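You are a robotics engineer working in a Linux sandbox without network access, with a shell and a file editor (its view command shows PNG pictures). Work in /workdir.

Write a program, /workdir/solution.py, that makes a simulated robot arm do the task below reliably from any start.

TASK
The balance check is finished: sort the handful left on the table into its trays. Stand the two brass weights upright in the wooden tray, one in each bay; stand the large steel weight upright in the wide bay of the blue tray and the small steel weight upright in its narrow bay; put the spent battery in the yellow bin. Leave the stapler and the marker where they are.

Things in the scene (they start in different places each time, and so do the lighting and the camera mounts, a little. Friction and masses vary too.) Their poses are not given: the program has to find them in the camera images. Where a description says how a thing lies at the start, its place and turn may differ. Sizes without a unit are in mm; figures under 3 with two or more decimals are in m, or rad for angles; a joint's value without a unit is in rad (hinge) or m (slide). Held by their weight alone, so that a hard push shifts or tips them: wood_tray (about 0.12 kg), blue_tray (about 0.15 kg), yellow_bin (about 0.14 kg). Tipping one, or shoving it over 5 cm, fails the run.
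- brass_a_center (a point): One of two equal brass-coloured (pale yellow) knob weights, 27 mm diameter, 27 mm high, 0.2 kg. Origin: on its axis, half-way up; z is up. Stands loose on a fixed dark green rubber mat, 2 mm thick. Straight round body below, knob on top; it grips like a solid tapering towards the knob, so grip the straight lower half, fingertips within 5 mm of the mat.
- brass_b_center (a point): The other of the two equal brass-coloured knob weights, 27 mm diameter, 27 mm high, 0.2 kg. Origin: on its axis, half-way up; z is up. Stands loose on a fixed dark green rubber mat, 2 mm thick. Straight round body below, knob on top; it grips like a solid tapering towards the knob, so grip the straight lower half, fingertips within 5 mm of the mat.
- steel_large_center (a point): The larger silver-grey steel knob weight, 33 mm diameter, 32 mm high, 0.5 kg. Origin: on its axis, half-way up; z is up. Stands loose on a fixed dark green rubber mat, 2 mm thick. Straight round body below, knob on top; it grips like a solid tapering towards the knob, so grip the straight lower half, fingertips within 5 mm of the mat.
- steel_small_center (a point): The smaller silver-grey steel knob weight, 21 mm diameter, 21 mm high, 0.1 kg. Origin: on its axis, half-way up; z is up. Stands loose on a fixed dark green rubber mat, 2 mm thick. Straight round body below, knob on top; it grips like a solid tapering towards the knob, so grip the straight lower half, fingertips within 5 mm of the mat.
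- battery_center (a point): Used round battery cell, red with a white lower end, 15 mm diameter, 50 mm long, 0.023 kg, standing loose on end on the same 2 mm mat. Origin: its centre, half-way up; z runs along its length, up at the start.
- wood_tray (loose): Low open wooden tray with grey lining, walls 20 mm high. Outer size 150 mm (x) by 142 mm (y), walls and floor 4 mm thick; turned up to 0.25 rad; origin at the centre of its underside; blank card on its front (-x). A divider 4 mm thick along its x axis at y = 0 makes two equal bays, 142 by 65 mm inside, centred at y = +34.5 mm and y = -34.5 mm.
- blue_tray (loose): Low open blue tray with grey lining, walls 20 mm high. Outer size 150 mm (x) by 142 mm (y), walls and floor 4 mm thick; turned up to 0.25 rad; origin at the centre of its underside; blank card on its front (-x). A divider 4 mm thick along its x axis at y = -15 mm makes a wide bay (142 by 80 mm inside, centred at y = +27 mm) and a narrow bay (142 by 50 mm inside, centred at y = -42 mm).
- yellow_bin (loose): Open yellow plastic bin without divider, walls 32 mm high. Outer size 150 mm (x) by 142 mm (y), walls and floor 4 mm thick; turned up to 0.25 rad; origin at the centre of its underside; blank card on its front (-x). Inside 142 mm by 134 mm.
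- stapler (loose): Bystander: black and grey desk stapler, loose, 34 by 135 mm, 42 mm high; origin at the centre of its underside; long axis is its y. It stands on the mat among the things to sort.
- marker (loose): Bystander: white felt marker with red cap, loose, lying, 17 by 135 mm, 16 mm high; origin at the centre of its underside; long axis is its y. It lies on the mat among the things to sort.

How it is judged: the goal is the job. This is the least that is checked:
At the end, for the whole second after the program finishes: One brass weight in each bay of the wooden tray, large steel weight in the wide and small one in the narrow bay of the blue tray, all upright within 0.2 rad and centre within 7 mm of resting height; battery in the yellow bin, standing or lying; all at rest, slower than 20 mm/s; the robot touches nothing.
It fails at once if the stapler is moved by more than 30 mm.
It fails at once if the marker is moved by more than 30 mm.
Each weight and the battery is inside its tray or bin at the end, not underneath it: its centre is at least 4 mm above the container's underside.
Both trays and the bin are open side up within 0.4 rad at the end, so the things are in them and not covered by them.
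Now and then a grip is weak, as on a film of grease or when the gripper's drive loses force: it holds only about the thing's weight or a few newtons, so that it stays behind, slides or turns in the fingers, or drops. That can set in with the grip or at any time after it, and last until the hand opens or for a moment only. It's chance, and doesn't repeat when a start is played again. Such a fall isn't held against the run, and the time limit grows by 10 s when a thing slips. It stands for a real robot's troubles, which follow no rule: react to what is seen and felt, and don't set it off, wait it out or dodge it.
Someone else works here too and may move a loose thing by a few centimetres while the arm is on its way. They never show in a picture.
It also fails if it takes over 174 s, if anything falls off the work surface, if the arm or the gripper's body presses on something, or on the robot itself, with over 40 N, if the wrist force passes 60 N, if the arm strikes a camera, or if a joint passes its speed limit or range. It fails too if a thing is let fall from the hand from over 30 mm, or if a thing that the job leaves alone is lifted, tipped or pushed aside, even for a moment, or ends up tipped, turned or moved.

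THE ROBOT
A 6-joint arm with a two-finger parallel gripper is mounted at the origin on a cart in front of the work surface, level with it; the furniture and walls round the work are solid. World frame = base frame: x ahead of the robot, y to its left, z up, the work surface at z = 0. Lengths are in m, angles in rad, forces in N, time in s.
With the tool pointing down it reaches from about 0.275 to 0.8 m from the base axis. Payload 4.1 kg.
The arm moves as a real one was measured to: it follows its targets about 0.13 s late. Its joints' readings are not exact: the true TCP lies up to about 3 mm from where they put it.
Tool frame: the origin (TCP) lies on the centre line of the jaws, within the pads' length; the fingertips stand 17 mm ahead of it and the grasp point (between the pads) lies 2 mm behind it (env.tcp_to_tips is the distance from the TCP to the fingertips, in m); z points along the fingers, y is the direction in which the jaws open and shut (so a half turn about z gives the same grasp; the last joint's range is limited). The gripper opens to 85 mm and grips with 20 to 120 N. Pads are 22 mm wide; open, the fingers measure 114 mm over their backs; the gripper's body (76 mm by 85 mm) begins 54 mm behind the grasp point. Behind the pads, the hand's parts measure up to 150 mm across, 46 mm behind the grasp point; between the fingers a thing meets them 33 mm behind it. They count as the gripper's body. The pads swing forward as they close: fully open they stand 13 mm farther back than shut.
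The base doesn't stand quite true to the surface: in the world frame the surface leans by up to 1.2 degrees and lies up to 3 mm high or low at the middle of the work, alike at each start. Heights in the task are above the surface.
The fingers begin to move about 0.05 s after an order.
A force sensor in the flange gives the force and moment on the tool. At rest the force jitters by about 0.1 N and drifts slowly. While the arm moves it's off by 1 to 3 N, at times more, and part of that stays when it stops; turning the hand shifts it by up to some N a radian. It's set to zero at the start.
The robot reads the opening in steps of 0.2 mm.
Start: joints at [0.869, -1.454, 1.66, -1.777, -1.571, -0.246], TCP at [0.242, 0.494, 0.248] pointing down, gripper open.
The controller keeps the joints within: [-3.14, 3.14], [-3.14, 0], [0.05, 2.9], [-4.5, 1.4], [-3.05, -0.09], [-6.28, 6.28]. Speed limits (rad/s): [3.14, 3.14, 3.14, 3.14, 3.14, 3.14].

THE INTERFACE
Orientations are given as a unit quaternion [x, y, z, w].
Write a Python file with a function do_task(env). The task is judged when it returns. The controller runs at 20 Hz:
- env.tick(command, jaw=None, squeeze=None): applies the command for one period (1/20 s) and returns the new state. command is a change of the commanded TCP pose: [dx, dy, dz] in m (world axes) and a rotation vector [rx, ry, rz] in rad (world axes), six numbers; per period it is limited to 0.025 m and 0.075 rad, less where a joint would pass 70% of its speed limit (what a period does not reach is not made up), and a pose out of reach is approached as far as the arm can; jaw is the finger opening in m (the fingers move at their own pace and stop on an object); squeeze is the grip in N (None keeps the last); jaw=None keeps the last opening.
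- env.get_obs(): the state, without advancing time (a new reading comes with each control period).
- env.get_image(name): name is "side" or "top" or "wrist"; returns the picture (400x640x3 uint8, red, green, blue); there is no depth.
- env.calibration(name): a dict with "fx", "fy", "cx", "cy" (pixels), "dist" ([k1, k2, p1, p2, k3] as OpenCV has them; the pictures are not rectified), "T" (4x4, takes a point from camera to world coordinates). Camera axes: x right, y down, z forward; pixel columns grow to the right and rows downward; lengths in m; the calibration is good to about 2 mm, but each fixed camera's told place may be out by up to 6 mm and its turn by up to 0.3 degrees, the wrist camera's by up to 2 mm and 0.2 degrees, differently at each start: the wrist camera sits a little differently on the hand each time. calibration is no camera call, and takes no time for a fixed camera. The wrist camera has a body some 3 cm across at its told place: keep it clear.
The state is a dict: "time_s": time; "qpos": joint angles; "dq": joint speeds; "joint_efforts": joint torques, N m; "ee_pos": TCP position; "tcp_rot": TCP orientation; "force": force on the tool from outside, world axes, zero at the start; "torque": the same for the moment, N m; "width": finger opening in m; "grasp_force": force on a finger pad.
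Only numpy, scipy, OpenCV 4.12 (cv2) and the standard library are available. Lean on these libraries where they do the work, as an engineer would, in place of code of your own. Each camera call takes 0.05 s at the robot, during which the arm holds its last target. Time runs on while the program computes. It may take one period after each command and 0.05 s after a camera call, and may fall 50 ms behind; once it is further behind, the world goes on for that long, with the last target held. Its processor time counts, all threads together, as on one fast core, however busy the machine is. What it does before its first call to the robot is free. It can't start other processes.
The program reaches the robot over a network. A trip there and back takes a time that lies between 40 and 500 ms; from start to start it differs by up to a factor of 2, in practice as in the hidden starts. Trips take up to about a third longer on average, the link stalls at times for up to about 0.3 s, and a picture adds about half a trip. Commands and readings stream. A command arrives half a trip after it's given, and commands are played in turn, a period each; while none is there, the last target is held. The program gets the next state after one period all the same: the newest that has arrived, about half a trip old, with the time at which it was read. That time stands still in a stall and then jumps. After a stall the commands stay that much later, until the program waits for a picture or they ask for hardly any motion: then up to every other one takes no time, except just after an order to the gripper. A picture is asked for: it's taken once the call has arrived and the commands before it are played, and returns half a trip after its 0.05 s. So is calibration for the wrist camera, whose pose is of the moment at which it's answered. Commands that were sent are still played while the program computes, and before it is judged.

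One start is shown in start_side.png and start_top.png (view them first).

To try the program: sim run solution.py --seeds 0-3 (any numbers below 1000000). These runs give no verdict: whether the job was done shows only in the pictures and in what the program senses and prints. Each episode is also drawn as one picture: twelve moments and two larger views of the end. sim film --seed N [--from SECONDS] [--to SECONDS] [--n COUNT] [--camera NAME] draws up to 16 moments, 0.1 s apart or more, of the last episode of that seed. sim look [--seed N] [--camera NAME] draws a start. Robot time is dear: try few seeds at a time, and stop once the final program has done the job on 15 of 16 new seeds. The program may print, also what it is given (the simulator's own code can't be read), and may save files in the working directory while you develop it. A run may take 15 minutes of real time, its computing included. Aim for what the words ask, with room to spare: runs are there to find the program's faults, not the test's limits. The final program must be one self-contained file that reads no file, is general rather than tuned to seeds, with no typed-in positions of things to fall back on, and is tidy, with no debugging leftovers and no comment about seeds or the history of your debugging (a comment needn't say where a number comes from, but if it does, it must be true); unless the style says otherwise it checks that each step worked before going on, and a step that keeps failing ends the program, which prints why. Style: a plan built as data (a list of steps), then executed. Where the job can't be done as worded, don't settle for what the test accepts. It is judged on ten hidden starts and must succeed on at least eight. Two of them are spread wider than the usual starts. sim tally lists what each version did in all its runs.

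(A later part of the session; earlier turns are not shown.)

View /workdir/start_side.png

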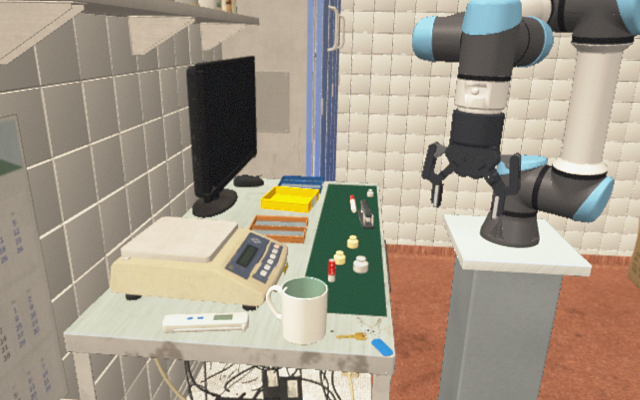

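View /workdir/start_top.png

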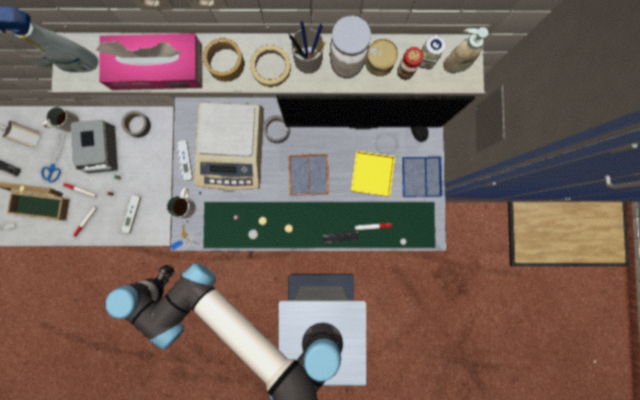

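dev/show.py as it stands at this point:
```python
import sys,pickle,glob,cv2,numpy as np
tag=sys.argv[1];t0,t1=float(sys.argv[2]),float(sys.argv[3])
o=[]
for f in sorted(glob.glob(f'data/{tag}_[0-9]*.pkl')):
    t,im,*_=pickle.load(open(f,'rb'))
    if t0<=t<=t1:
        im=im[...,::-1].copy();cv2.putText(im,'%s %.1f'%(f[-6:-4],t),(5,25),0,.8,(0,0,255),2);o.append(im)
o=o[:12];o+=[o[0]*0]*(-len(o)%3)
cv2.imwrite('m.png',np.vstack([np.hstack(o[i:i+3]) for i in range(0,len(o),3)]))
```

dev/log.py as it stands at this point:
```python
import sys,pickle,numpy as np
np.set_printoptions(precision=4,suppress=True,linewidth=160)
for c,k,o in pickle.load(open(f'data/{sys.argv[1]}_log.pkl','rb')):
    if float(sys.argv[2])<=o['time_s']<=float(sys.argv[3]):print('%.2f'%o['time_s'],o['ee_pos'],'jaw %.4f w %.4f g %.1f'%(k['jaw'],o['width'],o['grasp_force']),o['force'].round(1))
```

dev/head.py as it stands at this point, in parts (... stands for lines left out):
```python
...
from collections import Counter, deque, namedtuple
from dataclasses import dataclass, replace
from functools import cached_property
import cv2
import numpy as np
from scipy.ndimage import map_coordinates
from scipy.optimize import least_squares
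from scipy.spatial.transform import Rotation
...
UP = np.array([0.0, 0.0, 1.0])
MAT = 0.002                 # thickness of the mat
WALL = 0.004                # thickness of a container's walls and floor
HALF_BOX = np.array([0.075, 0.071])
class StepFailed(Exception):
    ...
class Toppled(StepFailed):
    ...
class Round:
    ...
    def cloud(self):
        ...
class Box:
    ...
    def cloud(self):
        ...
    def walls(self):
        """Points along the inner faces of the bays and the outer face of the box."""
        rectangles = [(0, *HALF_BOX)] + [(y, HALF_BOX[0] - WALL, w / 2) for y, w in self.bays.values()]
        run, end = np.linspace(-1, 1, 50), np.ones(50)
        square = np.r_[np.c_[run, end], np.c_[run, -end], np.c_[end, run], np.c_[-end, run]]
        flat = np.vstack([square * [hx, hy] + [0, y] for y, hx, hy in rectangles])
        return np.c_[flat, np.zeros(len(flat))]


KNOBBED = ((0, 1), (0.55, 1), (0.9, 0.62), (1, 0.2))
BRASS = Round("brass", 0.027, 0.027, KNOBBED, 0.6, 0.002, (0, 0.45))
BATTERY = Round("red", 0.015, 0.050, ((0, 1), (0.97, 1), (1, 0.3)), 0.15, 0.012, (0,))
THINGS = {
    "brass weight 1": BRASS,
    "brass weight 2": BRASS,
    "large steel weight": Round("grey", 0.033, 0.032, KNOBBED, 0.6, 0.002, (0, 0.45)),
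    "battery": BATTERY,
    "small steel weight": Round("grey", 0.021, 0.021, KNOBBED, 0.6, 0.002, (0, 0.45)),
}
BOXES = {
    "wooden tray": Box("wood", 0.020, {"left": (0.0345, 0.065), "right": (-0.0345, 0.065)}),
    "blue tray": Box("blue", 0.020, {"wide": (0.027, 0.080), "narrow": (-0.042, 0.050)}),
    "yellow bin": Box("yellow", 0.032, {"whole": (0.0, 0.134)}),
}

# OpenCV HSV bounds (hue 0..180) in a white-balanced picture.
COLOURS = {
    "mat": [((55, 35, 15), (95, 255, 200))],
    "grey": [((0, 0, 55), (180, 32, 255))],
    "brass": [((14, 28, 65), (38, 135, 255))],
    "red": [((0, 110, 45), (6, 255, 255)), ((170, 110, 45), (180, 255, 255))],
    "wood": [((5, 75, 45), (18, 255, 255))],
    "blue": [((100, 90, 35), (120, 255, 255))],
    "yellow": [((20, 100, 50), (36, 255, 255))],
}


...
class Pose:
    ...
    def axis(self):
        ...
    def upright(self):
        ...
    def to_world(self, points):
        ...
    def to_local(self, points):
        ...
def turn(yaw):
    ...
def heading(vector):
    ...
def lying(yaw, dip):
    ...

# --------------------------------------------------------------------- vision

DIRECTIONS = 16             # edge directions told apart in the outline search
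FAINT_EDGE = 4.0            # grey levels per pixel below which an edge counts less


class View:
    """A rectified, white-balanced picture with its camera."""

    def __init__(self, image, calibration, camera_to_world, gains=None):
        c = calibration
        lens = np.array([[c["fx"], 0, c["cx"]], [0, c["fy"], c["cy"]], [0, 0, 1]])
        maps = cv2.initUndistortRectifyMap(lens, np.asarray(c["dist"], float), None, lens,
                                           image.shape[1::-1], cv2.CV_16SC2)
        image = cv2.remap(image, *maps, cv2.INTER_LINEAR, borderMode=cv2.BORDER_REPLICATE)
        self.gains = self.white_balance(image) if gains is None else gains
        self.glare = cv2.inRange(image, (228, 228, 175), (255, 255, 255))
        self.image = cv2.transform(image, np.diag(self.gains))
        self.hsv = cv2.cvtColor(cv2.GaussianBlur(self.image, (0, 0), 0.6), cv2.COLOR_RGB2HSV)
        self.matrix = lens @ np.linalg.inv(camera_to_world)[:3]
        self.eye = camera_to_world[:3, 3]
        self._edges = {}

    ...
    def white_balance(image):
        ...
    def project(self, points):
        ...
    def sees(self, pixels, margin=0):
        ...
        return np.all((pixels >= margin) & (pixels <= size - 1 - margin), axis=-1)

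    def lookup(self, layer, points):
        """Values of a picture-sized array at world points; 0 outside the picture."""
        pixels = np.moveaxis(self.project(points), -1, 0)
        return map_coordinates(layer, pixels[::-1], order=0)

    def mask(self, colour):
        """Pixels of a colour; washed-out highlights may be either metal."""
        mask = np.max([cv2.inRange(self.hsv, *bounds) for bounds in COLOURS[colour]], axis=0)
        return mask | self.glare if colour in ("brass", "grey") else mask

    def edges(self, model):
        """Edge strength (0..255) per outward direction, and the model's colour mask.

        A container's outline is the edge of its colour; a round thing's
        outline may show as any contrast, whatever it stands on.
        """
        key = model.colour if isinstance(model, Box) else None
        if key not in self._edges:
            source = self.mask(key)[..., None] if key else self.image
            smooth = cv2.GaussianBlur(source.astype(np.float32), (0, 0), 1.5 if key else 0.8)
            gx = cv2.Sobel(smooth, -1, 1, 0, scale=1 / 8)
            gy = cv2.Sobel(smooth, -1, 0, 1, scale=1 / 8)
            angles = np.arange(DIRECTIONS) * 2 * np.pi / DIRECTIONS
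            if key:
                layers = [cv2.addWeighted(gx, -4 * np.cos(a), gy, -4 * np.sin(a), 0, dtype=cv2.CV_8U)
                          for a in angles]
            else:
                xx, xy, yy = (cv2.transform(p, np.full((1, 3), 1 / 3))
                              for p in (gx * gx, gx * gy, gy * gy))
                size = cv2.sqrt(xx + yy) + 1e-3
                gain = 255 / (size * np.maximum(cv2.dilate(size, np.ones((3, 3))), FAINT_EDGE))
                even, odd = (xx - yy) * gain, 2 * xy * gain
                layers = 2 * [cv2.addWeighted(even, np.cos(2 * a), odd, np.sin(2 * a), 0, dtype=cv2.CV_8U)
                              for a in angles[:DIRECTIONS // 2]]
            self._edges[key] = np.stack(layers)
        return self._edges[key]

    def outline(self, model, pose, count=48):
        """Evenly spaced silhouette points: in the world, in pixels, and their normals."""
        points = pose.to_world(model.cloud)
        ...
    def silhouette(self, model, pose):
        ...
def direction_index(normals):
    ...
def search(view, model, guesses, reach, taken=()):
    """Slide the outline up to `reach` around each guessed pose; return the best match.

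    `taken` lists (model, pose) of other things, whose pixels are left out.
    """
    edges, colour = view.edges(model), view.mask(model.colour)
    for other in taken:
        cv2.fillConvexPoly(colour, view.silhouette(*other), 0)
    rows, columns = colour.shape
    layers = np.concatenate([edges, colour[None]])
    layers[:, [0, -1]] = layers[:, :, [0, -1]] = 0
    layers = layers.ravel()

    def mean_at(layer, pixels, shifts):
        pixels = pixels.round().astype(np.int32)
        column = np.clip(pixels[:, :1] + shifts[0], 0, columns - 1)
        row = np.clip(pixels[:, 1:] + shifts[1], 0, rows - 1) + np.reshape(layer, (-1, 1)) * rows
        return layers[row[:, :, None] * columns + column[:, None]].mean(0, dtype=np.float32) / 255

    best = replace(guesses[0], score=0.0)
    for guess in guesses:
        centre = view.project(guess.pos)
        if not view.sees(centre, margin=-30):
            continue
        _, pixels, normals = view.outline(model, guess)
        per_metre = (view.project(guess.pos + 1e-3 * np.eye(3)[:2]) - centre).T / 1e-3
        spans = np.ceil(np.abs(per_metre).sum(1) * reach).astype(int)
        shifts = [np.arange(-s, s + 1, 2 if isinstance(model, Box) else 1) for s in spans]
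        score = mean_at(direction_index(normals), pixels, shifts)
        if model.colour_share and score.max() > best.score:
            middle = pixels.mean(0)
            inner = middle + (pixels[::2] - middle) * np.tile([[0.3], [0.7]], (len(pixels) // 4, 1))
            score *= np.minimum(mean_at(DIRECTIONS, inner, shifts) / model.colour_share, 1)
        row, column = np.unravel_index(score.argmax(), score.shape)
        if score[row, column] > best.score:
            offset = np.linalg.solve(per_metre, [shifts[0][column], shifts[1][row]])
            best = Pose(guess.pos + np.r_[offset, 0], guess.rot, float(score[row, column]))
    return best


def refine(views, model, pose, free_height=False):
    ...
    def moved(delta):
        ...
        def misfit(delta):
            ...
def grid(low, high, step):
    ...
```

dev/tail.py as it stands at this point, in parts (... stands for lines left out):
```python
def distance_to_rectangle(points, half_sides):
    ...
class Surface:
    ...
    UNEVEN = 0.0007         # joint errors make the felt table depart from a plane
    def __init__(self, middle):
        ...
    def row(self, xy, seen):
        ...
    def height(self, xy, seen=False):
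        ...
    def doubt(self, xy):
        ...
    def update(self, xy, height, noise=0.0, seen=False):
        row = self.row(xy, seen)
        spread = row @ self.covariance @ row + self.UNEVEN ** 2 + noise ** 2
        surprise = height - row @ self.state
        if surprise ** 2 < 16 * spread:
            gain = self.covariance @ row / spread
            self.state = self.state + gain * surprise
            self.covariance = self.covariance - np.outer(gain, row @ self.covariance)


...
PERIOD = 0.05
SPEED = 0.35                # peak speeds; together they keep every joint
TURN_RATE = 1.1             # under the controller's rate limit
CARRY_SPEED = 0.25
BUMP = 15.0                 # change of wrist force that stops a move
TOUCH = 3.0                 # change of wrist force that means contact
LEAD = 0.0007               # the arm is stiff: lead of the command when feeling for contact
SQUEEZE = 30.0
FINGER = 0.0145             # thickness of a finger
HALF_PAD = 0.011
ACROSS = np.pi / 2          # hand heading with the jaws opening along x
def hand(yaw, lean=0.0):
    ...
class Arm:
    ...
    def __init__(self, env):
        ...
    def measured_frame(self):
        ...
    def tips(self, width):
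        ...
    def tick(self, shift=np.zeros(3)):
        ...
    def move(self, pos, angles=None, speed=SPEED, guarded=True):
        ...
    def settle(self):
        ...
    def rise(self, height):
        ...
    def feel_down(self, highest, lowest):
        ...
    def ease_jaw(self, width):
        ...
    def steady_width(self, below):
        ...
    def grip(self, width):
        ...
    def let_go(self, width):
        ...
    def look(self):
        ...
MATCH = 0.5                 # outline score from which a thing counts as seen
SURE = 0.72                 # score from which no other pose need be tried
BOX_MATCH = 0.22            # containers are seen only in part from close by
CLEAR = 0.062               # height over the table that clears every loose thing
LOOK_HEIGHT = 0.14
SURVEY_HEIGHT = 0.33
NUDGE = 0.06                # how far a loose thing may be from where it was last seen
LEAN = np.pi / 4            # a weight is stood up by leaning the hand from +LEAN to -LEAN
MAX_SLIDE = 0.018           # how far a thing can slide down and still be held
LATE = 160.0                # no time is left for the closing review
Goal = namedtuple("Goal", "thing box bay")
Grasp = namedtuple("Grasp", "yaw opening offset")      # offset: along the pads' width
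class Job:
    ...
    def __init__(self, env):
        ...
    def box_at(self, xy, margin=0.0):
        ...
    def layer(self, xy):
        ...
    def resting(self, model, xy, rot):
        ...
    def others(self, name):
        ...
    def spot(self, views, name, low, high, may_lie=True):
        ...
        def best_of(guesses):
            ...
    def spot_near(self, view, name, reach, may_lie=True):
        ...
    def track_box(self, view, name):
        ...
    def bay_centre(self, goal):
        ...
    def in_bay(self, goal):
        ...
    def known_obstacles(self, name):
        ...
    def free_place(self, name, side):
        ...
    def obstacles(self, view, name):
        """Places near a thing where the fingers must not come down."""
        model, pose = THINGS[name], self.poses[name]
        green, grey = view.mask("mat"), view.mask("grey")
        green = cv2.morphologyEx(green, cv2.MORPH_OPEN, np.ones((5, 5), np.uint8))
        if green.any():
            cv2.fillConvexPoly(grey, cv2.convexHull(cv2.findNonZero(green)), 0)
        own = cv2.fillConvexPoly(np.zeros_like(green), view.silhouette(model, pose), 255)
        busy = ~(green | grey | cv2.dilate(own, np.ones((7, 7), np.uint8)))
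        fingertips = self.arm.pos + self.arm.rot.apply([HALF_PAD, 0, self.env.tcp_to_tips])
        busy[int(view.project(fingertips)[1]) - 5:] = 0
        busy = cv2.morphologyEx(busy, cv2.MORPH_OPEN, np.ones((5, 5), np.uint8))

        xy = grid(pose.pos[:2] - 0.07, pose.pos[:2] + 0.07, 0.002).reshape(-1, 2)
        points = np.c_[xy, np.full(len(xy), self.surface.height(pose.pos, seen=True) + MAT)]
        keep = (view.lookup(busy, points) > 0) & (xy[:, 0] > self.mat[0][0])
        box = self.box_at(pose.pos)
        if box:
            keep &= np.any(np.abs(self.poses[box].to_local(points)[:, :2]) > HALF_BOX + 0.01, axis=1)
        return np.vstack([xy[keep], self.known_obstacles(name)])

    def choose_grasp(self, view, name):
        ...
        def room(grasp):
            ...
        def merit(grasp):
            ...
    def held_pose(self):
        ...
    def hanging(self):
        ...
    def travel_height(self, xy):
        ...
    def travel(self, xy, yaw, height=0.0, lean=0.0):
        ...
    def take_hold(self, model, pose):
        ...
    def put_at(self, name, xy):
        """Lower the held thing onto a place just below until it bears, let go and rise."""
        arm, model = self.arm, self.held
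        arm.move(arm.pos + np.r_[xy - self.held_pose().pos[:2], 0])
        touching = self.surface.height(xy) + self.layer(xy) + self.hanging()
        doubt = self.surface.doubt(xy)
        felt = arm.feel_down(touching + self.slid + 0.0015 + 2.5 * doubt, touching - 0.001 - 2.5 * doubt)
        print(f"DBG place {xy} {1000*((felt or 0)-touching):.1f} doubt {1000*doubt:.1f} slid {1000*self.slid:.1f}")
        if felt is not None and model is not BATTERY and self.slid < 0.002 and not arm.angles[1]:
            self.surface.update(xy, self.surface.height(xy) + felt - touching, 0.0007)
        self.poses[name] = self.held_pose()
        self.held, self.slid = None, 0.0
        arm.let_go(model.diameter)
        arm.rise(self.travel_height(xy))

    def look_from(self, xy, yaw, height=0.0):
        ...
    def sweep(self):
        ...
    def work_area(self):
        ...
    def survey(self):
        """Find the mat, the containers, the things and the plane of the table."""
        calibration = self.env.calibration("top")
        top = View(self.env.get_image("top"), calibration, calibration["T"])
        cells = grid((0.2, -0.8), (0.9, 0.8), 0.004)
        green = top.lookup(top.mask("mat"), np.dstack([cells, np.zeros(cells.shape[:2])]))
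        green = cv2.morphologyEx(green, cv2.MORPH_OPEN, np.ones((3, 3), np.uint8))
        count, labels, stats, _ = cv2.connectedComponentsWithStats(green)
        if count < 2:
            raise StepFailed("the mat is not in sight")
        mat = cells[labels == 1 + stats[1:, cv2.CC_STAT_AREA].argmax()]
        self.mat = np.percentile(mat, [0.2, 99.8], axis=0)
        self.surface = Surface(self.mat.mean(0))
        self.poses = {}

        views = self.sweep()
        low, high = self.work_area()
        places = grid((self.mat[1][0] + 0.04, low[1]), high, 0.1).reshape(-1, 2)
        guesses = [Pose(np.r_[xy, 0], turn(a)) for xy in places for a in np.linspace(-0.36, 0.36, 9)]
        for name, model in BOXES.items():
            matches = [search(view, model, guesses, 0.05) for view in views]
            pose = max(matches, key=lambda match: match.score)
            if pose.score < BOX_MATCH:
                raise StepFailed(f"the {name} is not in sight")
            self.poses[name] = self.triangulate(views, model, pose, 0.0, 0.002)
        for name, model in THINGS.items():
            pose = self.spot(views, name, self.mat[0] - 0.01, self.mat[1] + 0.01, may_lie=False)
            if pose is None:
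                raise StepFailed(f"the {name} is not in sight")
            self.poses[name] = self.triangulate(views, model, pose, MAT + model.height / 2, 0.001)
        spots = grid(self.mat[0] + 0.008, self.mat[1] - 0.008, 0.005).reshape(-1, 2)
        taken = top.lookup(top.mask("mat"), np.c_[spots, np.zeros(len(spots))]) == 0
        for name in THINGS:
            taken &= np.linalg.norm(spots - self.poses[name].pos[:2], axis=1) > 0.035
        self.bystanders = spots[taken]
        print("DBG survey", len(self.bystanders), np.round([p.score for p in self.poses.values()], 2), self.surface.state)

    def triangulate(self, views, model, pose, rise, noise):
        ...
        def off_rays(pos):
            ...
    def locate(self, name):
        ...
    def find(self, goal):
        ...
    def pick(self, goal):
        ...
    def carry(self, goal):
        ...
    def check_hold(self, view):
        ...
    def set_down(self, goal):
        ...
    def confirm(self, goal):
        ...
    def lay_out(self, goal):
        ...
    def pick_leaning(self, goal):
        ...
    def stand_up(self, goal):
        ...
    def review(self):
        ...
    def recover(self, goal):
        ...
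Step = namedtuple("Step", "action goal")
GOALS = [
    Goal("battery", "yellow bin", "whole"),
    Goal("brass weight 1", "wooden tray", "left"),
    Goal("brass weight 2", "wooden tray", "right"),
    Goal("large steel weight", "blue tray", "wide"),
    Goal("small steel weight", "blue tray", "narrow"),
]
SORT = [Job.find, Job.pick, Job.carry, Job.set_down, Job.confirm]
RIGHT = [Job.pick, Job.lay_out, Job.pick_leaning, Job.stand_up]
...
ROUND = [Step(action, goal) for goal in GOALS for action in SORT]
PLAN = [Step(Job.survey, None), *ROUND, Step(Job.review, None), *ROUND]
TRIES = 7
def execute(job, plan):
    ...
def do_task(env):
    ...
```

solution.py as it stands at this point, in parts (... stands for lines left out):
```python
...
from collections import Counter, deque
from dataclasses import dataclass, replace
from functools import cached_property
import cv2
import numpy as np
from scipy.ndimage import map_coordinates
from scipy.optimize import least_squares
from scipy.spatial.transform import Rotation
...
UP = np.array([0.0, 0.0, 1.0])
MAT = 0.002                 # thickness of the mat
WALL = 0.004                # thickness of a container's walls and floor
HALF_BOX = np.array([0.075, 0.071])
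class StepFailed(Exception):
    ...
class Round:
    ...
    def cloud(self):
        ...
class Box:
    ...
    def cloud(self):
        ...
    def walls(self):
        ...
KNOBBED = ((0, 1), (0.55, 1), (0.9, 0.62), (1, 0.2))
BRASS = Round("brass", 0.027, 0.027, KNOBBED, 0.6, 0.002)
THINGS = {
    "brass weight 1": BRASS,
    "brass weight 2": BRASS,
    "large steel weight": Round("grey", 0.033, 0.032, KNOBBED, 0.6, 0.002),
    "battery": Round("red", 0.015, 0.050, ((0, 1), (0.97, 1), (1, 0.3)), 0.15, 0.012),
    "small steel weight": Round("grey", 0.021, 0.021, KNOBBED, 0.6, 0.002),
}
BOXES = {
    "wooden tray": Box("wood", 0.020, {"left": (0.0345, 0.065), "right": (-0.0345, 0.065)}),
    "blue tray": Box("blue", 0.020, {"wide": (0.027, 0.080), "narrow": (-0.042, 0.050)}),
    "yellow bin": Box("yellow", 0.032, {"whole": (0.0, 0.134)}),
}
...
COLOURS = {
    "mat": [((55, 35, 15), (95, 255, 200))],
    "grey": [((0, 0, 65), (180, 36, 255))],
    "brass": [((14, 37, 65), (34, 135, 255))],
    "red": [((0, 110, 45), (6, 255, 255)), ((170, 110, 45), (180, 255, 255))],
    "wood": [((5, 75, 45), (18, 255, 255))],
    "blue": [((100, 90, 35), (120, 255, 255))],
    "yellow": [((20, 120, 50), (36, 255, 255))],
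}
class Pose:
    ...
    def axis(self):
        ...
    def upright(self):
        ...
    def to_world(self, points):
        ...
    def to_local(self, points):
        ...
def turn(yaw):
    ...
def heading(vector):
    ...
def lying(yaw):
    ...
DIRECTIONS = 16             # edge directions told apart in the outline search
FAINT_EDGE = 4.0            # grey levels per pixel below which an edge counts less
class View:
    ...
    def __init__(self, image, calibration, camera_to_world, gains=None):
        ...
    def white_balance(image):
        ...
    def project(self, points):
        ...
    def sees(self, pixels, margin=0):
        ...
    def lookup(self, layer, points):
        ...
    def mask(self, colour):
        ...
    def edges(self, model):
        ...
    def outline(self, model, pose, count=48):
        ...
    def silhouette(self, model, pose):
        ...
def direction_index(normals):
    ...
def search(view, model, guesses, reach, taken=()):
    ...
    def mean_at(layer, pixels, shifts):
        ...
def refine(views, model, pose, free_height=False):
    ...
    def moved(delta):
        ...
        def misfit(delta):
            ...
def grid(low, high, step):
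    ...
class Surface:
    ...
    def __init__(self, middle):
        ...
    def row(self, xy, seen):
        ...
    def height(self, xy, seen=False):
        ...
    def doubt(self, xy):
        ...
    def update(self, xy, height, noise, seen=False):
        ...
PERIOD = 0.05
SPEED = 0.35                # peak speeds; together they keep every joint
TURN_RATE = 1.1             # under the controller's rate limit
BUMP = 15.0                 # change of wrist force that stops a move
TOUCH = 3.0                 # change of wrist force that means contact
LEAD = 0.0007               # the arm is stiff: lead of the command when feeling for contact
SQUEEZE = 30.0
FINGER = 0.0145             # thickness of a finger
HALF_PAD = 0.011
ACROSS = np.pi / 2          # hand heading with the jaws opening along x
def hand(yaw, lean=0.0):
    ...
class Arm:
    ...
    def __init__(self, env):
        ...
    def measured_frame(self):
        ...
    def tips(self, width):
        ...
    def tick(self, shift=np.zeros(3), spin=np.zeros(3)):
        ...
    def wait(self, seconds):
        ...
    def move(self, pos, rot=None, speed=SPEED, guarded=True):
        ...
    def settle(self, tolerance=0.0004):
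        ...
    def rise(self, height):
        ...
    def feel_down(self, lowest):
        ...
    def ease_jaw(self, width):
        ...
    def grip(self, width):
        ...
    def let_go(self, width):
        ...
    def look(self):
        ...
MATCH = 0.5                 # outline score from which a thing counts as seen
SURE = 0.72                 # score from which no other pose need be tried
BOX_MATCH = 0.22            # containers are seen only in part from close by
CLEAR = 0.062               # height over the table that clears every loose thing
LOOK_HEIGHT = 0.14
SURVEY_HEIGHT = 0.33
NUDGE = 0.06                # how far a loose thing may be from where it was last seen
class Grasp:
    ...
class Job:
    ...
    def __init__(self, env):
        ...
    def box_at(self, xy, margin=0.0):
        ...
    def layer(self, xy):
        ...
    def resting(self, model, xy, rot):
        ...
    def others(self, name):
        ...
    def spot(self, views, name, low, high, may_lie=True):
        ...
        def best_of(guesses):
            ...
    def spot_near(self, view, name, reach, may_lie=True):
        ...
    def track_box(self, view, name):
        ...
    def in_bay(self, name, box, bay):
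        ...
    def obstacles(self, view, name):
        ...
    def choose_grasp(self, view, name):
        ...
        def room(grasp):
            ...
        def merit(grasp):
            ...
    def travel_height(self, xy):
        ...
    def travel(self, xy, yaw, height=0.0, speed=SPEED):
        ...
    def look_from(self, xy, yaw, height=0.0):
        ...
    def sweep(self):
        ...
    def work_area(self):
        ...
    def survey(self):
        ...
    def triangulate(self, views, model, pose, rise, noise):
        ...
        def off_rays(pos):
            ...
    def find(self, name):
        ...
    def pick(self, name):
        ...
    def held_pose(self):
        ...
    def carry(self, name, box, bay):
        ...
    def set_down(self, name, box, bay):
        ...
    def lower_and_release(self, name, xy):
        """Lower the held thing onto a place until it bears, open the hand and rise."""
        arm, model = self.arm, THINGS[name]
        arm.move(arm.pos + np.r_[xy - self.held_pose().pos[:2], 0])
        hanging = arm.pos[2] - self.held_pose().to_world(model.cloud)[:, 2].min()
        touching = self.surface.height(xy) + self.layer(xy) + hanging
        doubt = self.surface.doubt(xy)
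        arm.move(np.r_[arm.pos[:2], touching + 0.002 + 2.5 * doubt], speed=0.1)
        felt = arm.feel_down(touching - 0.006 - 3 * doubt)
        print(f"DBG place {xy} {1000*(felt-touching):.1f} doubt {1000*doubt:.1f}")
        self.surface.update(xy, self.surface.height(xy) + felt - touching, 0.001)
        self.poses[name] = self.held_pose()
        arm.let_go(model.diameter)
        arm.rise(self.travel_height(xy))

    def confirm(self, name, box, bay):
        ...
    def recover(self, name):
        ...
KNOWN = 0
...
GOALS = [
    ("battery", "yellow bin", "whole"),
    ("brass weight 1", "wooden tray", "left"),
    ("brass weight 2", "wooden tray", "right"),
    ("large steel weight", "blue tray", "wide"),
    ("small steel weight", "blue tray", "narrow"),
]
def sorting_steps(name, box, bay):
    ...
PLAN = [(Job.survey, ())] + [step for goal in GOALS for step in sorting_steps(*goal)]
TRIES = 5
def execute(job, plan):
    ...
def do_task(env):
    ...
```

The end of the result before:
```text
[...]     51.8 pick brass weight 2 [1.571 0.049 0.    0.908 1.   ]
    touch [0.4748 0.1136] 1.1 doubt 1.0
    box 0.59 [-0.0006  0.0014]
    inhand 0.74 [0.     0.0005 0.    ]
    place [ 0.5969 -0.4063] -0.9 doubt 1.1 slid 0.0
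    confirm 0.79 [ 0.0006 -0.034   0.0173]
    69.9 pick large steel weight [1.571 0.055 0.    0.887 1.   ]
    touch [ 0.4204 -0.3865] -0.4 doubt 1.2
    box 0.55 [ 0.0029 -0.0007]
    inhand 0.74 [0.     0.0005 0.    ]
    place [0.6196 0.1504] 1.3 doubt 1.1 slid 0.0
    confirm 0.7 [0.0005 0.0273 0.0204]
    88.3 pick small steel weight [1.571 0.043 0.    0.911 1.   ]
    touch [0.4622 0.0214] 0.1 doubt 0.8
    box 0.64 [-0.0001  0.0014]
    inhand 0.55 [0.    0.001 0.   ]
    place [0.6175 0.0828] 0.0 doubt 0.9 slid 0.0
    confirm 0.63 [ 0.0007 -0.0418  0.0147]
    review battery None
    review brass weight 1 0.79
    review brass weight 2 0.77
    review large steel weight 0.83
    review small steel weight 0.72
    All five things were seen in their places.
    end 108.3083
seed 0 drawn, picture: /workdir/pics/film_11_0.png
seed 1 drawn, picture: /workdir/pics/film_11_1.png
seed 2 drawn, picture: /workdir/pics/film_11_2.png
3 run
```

```bash
cd /workdir; python3 dev/show.py 1720718d 17 52; python3 dev/log.py 1722a641 68.5 72.5 | awk 'NR%2==0'
```

View /workdir/m.png

```text
68.57 [ 0.4866 -0.0869  0.0804] jaw 0.0000 w 0.0249 g 29.4 [-2.7 -0.9 -2.2]
68.68 [ 0.5058 -0.0659  0.0807] jaw 0.0000 w 0.0249 g 29.4 [-2.7  0.3 -2. ]
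68.75 [ 0.5168 -0.0538  0.0809] jaw 0.0000 w 0.0249 g 29.4 [-2.4  0.2 -2. ]
68.85 [ 0.5333 -0.0358  0.0812] jaw 0.0000 w 0.0249 g 29.4 [-2.8  0.9 -2.2]
68.97 [ 0.5532 -0.0138  0.0816] jaw 0.0000 w 0.0249 g 29.4 [-3.   0.2 -2.1]
69.08 [0.5696 0.0042 0.0819] jaw 0.0000 w 0.0249 g 29.4 [-3.4 -0.1 -1.7]
69.17 [0.5813 0.0171 0.0821] jaw 0.0000 w 0.0249 g 29.4 [-3.  -0.  -1.3]
69.22 [0.589  0.0255 0.0822] jaw 0.0000 w 0.0249 g 29.4 [-3.   0.  -1.9]
69.34 [0.6027 0.0407 0.0824] jaw 0.0000 w 0.0249 g 29.4 [-3.3  0.1 -2. ]
69.42 [0.6109 0.0498 0.0825] jaw 0.0000 w 0.0249 g 29.4 [-2.6  0.  -2.2]
69.57 [0.6215 0.0615 0.0827] jaw 0.0000 w 0.0249 g 29.4 [-3.2  0.2 -2.1]
69.67 [0.6262 0.0667 0.0828] jaw 0.0000 w 0.0249 g 29.4 [-2.3 -0.  -2. ]
69.78 [0.6279 0.0686 0.0828] jaw 0.0000 w 0.0249 g 29.4 [-3.1 -0.  -2.1]
69.83 [0.6281 0.0689 0.0828] jaw 0.0000 w 0.0249 g 29.4 [-3.  -0.1 -2.3]
70.32 [0.6283 0.069  0.0828] jaw 0.0000 w 0.0249 g 29.4 [-3.2 -0.2 -2. ]
70.38 [0.6283 0.069  0.0828] jaw 0.0000 w 0.0249 g 29.4 [-3.  -0.1 -2.1]
70.53 [0.6283 0.069  0.0828] jaw 0.0000 w 0.0249 g 29.4 [-3.  -0.1 -2.1]
70.61 [0.6282 0.0693 0.0828] jaw 0.0000 w 0.0249 g 29.4 [-3.  -0.4 -2. ]
70.72 [0.6278 0.0703 0.0823] jaw 0.0000 w 0.0249 g 29.4 [-3.3 -0.2 -1.7]
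70.83 [0.6277 0.0705 0.0789] jaw 0.0000 w 0.0249 g 29.4 [-3.3 -0.4 -1.7]
70.89 [0.6277 0.0705 0.075 ] jaw 0.0000 w 0.0249 g 29.4 [-2.9  0.  -1.6]
71.03 [0.6277 0.0705 0.0631] jaw 0.0000 w 0.0249 g 29.4 [-3.1 -0.2 -2.3]
71.11 [0.6277 0.0705 0.0546] jaw 0.0000 w 0.0249 g 29.4 [-3.1  0.3 -1.6]
71.23 [0.6276 0.0705 0.0421] jaw 0.0000 w 0.0249 g 29.4 [-3.2 -0.  -2.1]
71.32 [0.6275 0.0705 0.0352] jaw 0.0000 w 0.0249 g 29.4 [-2.8  0.3 -2.5]
71.42 [0.6274 0.0705 0.0303] jaw 0.0000 w 0.0249 g 29.4 [-2.6 -0.  -2. ]
71.53 [0.6275 0.0705 0.0292] jaw 0.0000 w 0.0249 g 29.4 [-3.  -0.1 -1.7]
71.62 [0.6276 0.0705 0.029 ] jaw 0.0000 w 0.0249 g 29.4 [-3.1 -0.3 -1.9]
71.72 [0.6277 0.0705 0.0291] jaw 0.0000 w 0.0247 g 24.0 [-2.9  0.1  2.4]
71.82 [0.6278 0.0705 0.0293] jaw 0.0272 w 0.0251 g 15.6 [-3.2  0.1  0.8]
71.91 [0.6278 0.0705 0.0291] jaw 0.0321 w 0.0252 g 14.1 [-3.8 -0.3  2.7]
72.01 [0.6278 0.0705 0.0288] jaw 0.0370 w 0.0252 g 13.9 [-3.5 -0.2  2.4]
72.08 [0.6278 0.0705 0.0289] jaw 0.0370 w 0.0268 g 0.0 [-3.1 -0.3  0.4]
72.21 [0.6277 0.0705 0.0291] jaw 0.0370 w 0.0335 g 0.0 [-2.8 -0.2  0.4]
72.33 [0.6277 0.0705 0.0291] jaw 0.0370 w 0.0371 g 0.0 [-3.  -0.   0.1]
72.39 [0.6277 0.0705 0.0291] jaw 0.0370 w 0.0371 g 0.0 [-2.8 -0.1  0.2]
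```

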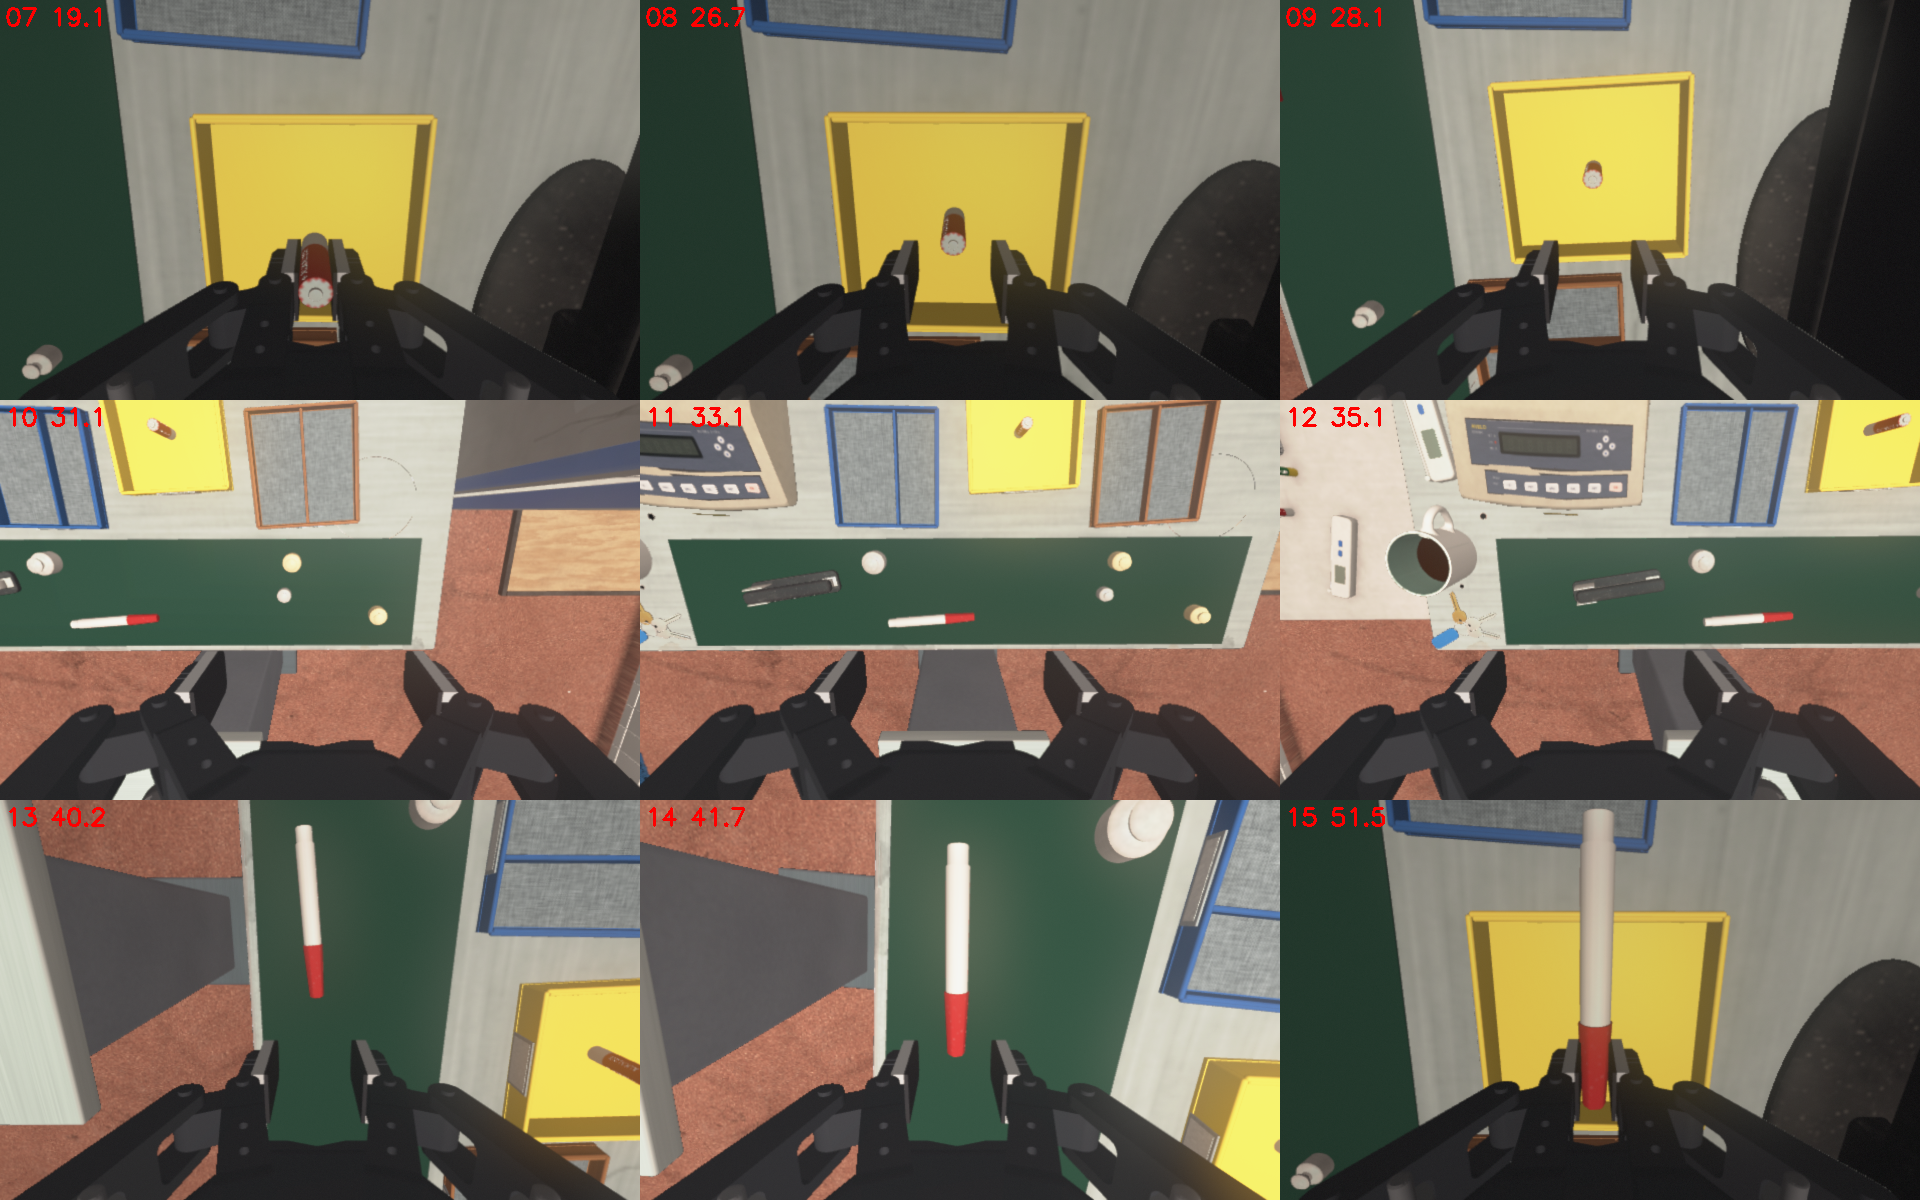

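```bash
cd /workdir; python3 - <<'E'
s=open('dev/head.py').read()
s=s.replace('''"red": [((0, 110, 45), (6, 255, 255)), ((170, 110, 45), (180, 255, 255))]''','''"red": [((0, 70, 45), (18, 255, 255)), ((170, 70, 45), (180, 255, 255))]''')
s=s.replace("(1, 0.3)), 0.15,","(1, 0.3)), 0.12,")
s=s.replace('''model.colour_share, 1)
''','''model.colour_share, 1)
            if not guess.upright:
                # Sides that run on past an end belong to something longer: the marker, a wall.
                ends = view.project(guess.pos + np.outer([1.1, -1.1], guess.axis) * model.height)
                beyond = np.maximum(*(mean_at(directions, pixels + end - centre, shifts) for end in ends))
                score -= 2 * np.maximum(beyond - 0.3, 0)
''').replace("        score = mean_at(direction_index(normals), pixels, shifts)","        directions = direction_index(normals)\n        score = mean_at(directions, pixels, shifts)")
open('dev/head.py','w').write(s)
s=open('dev/tail.py').read()
s=s.replace("< 16 * spread","< 9 * spread").replace("felt - touching, 0.0007)","felt - touching, 0.001)")
open('dev/tail.py','w').write(s)
E
cat dev/head.py dev/tail.py > dev/full.py
cat > dev/fp.py <<'E'
import sys,pickle,glob;sys.path.insert(0,'dev')
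from full import *
from multiprocessing import Pool
def z0(p): return .0005+.02*(p[0]-.38)-.002*(p[1]-.1)
def one(f):
    t,im,c,T,g=pickle.load(open(f,'rb'));v=View(im,c,T,g)
    if v.eye[2]>1:return []
    r=.45 if v.eye[2]>.35 else .1
    lo=np.maximum(v.eye[:2]-r,[.34,-.46]);hi=np.minimum(v.eye[:2]+r,[.76,.48]);cell=.05 if r>.2 else .03
    G=grid(lo,hi,cell).reshape(-1,2);taken=[];out=[]
    for n,m in THINGS.items():
        p=search(v,m,[Pose(np.r_[q,z0(q)+m.height/2]) for q in G],cell/2,taken)
        out.append((n,'up',p.score,v.project(p.pos),f,v.silhouette(m,p)))
        if p.score>.5:taken.append((m,p))
    for n,m in list(THINGS.items())[1:]:
        p=search(v,m,[Pose(np.r_[q,z0(q)+m.diameter/2],lying(y,0)) for q in G for y in np.arange(16)*np.pi/8],cell/2,taken)
        out.append((n,'ly',p.score,v.project(p.pos),f,v.silhouette(m,p)))
    return out
fs=sorted(glob.glob(sys.argv[1]))
R=sum(Pool(4).map(one,fs),[])
rows=[]
for n in list(THINGS)[1:]:
  for k in ('ly','up'):
    r=[x for x in R if x[0][:5]==n[:5] and x[1]==k]
    r=sorted(r,key=lambda x:-x[2]) if k=='ly' else sorted([x for x in r if x[2]<.62],key=lambda x:-x[2])[::2]
    o=[]
    for x in r[:14]:
        im=pickle.load(open(x[4],'rb'))[1][...,::-1].copy()
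        for q in x[5][::2]:cv2.circle(im,tuple(map(int,q)),0,(255,0,255),-1)
        im=cv2.getRectSubPix(im,(130,130),tuple(map(float,x[3])));cv2.putText(im,'%s %s %.2f'%(n[:3],k,x[2]),(0,12),0,.5,(0,0,255),2);o.append(im)
    rows.append(np.hstack(o+[np.zeros((130,130,3),np.uint8)]*(14-len(o))))
cv2.imwrite('m.png',np.vstack(rows))
E
time python3 dev/fp.py 'data/*_[0-9]*.pkl'
```

View /workdir/m.png

```text

real	0m45.562s
user	2m42.145s
sys	0m0.695s
```

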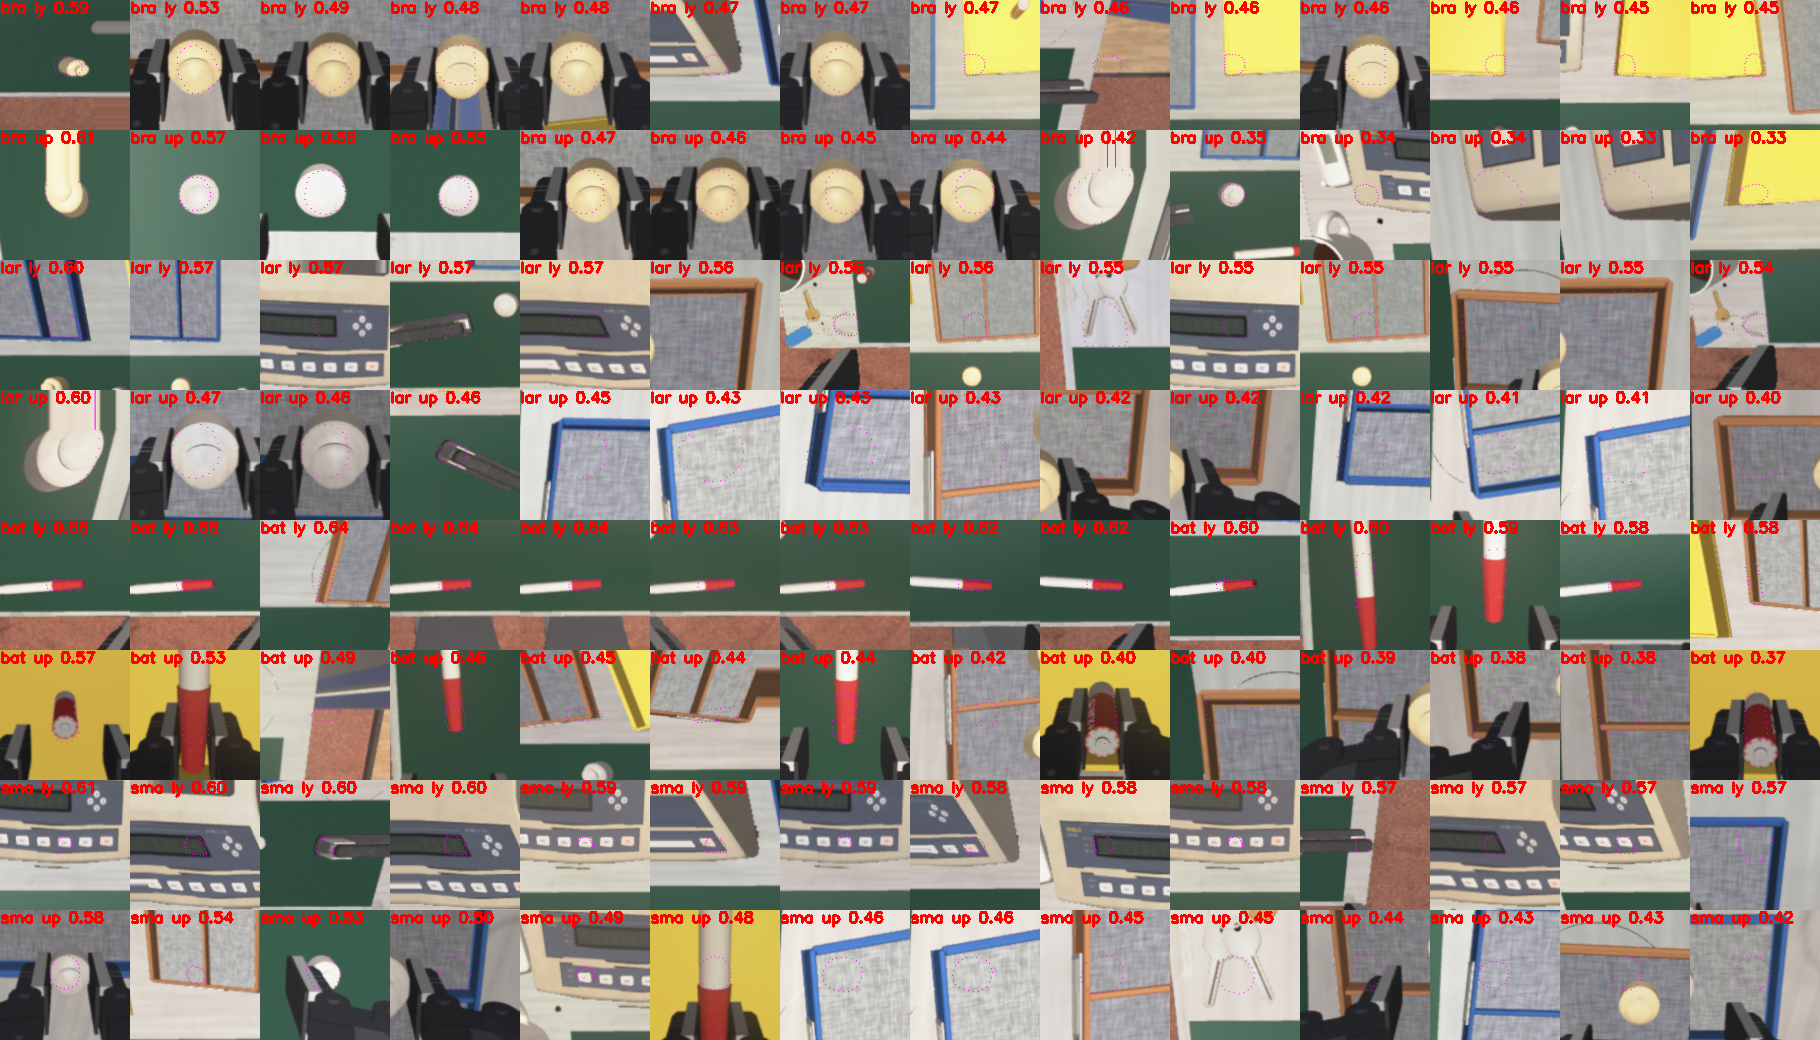

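```bash
cd /workdir; python3 - <<'E'
s=open('dev/head.py').read()
def rep(a,b,new):
    global s
    i=s.index(a);j=s.index(b,i);s=s[:i]+new+s[j:]
s=s.replace('''"red": [((0, 70, 45), (18, 255, 255)), ((170, 70, 45), (180, 255, 255))]''','''"red": [((0, 110, 45), (5, 255, 255)), ((170, 110, 45), (180, 255, 255))]''')
rep("            if not guess.upright:\n                # Sides","        row, column = np.unravel","")
s=s.replace("        directions = direction_index(normals)\n        score = mean_at(directions, pixels, shifts)","        score = mean_at(direction_index(normals), pixels, shifts)")
rep("    def mask(self","    def edges(self",'''    def mask(self, colour):
        """Pixels of a colour, allowing for what the light does to it."""
        mask = np.max([cv2.inRange(self.hsv, *bounds) for bounds in COLOURS[colour]], axis=0)
        if colour in ("brass", "grey"):     # a washed-out highlight may be either metal
            mask |= self.glare
        if colour == "red":                 # the glow of the bin turns red towards brown
            mask |= self.mask("wood") & cv2.morphologyEx(self.mask("yellow"), cv2.MORPH_CLOSE, square(35))
        return mask

    @cached_property
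    def mat_area(self):
        """The mat with everything that stands on it."""
        green = cv2.morphologyEx(self.mask("mat"), cv2.MORPH_OPEN, square(5))
        count, labels, stats, _ = cv2.connectedComponentsWithStats(green)
        if count < 2:
            return green
        large = stats[:, cv2.CC_STAT_AREA] > 0.2 * stats[1:, cv2.CC_STAT_AREA].max()
        points = cv2.findNonZero(green * large[labels])
        return cv2.fillConvexPoly(np.zeros_like(green), cv2.convexHull(points), 255)

    @cached_property
    def long_things(self):
        """Whatever on the mat is too long to be a thing to sort: the marker and the stapler."""
        on_mat = cv2.erode(self.mat_area, square(5)) & ~self.mask("mat")
        outlines, _ = cv2.findContours(on_mat, cv2.RETR_EXTERNAL, cv2.CHAIN_APPROX_SIMPLE)
        longest = 0.085 * self.focal / self.eye[2]
        long = [outline for outline in outlines if max(cv2.minAreaRect(outline)[1]) > longest]
        return cv2.drawContours(np.zeros_like(on_mat), long, -1, 255, cv2.FILLED)

''')
s=s.replace("        self.eye = ","        self.focal = c[\"fx\"]\n        self.eye = ")
s=s.replace('''class View:''','''def square(size):
    return np.ones((size, size), np.uint8)


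class View:''').replace("cv2.dilate(size, np.ones((3, 3)))","cv2.dilate(size, square(3))")
s=s.replace("        run, end = np.linspace(-1, 1, 50), np.ones(50)\n        square =","        run, end = np.linspace(-1, 1, 50), np.ones(50)\n        unit =").replace("[square * [hx","[unit * [hx")
s=s.replace('''    rows, columns = colour.shape''','''    if not guesses[0].upright:
        colour &= ~view.long_things
    rows, columns = colour.shape''')
open('dev/head.py','w').write(s)
s=open('dev/tail.py').read()
rep('        green, grey = view.mask("mat")',"        own = cv2",'''        free = view.mask("mat") | view.mask("grey") & ~view.mat_area
''')
s=s.replace("np.zeros_like(green), view.sil","np.zeros_like(free), view.sil").replace("~(green | grey | cv2.dilate(own, np.ones((7, 7), np.uint8)))","~(free | cv2.dilate(own, square(7)))")
s=s.replace("np.ones((5, 5), np.uint8)","square(5)").replace("np.ones((3, 3), np.uint8)","square(3)")
open('dev/tail.py','w').write(s)
E
cat > dev/hook.py <<'E'

# ---- development: topple things on purpose
def _topple(job,goal,where,yaw):
    arm=job.arm
    if where=='bay': xy=job.bay_centre(goal)
    elif where=='table':
        ys=np.linspace(-.3,.15,40);K=job.known_obstacles(goal.thing)
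        xy=max((np.array([.545,y]) for y in ys),key=lambda p:np.linalg.norm(K-p,axis=1).min())
    else: xy=job.free_place(goal.thing,-1)
    job.travel(xy,yaw,height=.11,lean=-1.15)
    arm.move(np.r_[xy,job.surface.height(xy)+(.045 if where!='mat' else .04)],speed=.1);arm.settle()
    job.poses[goal.thing]=job.held_pose();d=job.held.diameter;job.held=None
    arm.let_go(d);arm.move(arm.pos+[0,0,.07])
    raise StepFailed('TEST toppled')
_left=dict(SCEN)
def set_down(job,goal):
    if goal.thing in _left:_topple(job,goal,*_left.pop(goal.thing))
    Job.set_down(job,goal)
SORT[3]=set_down
GOALS[:]=[g for g in GOALS if g.thing in SCEN]
ROUND=[Step(a,g) for g in GOALS for a in SORT]
PLAN[:]=[Step(Job.survey,None),*ROUND,Step(Job.review,None),*ROUND]
E
cat > dev/hk.sh <<'E'
cd /workdir; cat dev/head.py dev/tail.py > dev/full.py; (cat dev/full.py; echo "SCEN=$2"; cat dev/hook.py dev/wrap.py) > dev/topple.py; sim run dev/topple.py --seeds $1 | sed 's/DBG //'
E
bash dev/hk.sh 3 "{'large steel weight':('bay',1.4),'small steel weight':('table',1.7)}"; bash dev/hk.sh 1 "{'battery':('mat',1.5),'brass weight 1':('mat',1.3)}"
```

```text
seed 3: stopped at 36.38 s: the arm or the gripper's body pressed on something with over 40 N (arm wrist2 on film_cabinet_c0) (36.38 s, 0.88 s of it while the program computed)
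  peaks (forces smoothed over 0.04 s; joint_speed as a share of its limit): {'wrist_N': 14.39, 'joint_speed': 0.32}; upsets: ['brass_a was moved 25 mm at 32.9 s']
  printed:
    rec 17313d2b
    survey 291 [0.47 0.54 0.63 0.89 0.87 0.86 0.78 0.87] [-0.0003  0.0198 -0.0025 -0.0001]
    11.6 pick large steel weight [1.571 0.055 0.    0.853 1.   ]
    touch [0.417  0.3846] -0.9 doubt 2.1
    20.9 s: carry (large steel weight): it slipped in the fingers
    22.7 pick large steel weight [1.571 0.055 0.    0.83  1.   ]
    touch [0.4179 0.3844] -0.1 doubt 1.0
    box 0.47 [-0.0001 -0.0008]
    inhand 0.76 [0.     0.0005 0.    ]
    end 36.225
seed 3 drawn, picture: /workdir/pics/film_12_3.png
1 run
seed 1: ran (162.22 s, 2.38 s of it while the program computed)
  peaks (forces smoothed over 0.04 s; joint_speed as a share of its limit): {'wrist_N': 15.29, 'joint_speed': 0.41}
  printed:
    rec 1720718d
    survey 275 [0.61 0.67 0.47 0.9  0.87 0.91 0.75 0.87] [-0.0006  0.0189 -0.0059 -0.0002]
    11.3 pick battery [1.571 0.037 0.    0.584 1.   ]
    box 0.52 [-0.002  -0.0011]
    inhand 0.62 [-0.0005 -0.001  -0.    ]
    23.0 s: set_down (battery): TEST toppled
    25.4 pick battery [1.513 0.037 0.    0.734 0.   ]
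    touch [ 0.4547 -0.0589] -1.7 doubt 2.0
    box 0.58 [0.     0.0002]
    inhand 0.62 [-0.     -0.0015 -0.    ]
    place [ 0.6572 -0.0718] 0.3 doubt 1.6 slid 0.0
    confirm 0.68 [-0.001   0.0003  0.0115]
    44.5 pick brass weight 1 [2.356 0.049 0.    0.887 1.   ]
    touch [ 0.4848 -0.2301] -0.7 doubt 1.0
    52.3 s: carry (brass weight 1): it slipped in the fingers
    54.6 pick brass weight 1 [2.356 0.049 0.    0.888 1.   ]
    touch [ 0.4839 -0.2312] -0.3 doubt 0.9
    box 0.4 [ 0.     -0.0029]
    inhand 0.72 [-0.0005 -0.001  -0.    ]
    68.1 s: set_down (brass weight 1): TEST toppled
    70.7 s: find (brass weight 1): it lies on its side
    70.7 pick brass weight 1 [1.198 0.049 0.    0.638 0.   ]
    touch [ 0.4605 -0.0555] 0.4 doubt 0.8
    place [ 0.4553 -0.0562] 0.1 doubt 0.8 slid 0.0
    place [ 0.4553 -0.0562] 0.1 doubt 0.8 slid 0.0
    93.6 s: find (brass weight 1): it lies on its side
    93.6 pick brass weight 1 [1.561 0.049 0.    0.638 0.   ]
    touch [ 0.4547 -0.0516] 0.3 doubt 0.8
    place [ 0.4553 -0.0562] 0.1 doubt 0.8 slid 0.0
    place [ 0.4553 -0.0562] 0.1 doubt 0.8 slid 0.0
    115.9 s: find (brass weight 1): it lies on its side
    115.9 pick brass weight 1 [1.568 0.049 0.    0.639 0.   ]
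    touch [ 0.4547 -0.0517] 0.2 doubt 0.8
    place [ 0.4553 -0.0562] 1.4 doubt 0.8 slid 0.0
    place [ 0.4553 -0.0562] 0.1 doubt 0.8 slid 0.0
    138.0 s: find (brass weight 1): it lies on its side
    138.0 pick brass weight 1 [1.569 0.049 0.    0.632 0.   ]
    touch [ 0.4547 -0.0515] 0.2 doubt 0.8
    place [ 0.4553 -0.0562] 0.1 doubt 0.8 slid 0.0
    place [ 0.4553 -0.0562] 0.1 doubt 0.8 slid 0.0
    160.6 s: find (brass weight 1): it lies on its side
    Gave up after 7 failures; the last was find (brass weight 1): it lies on its side.
    end 160.625
seed 1 drawn, picture: /workdir/pics/film_13_1.png
1 run
```

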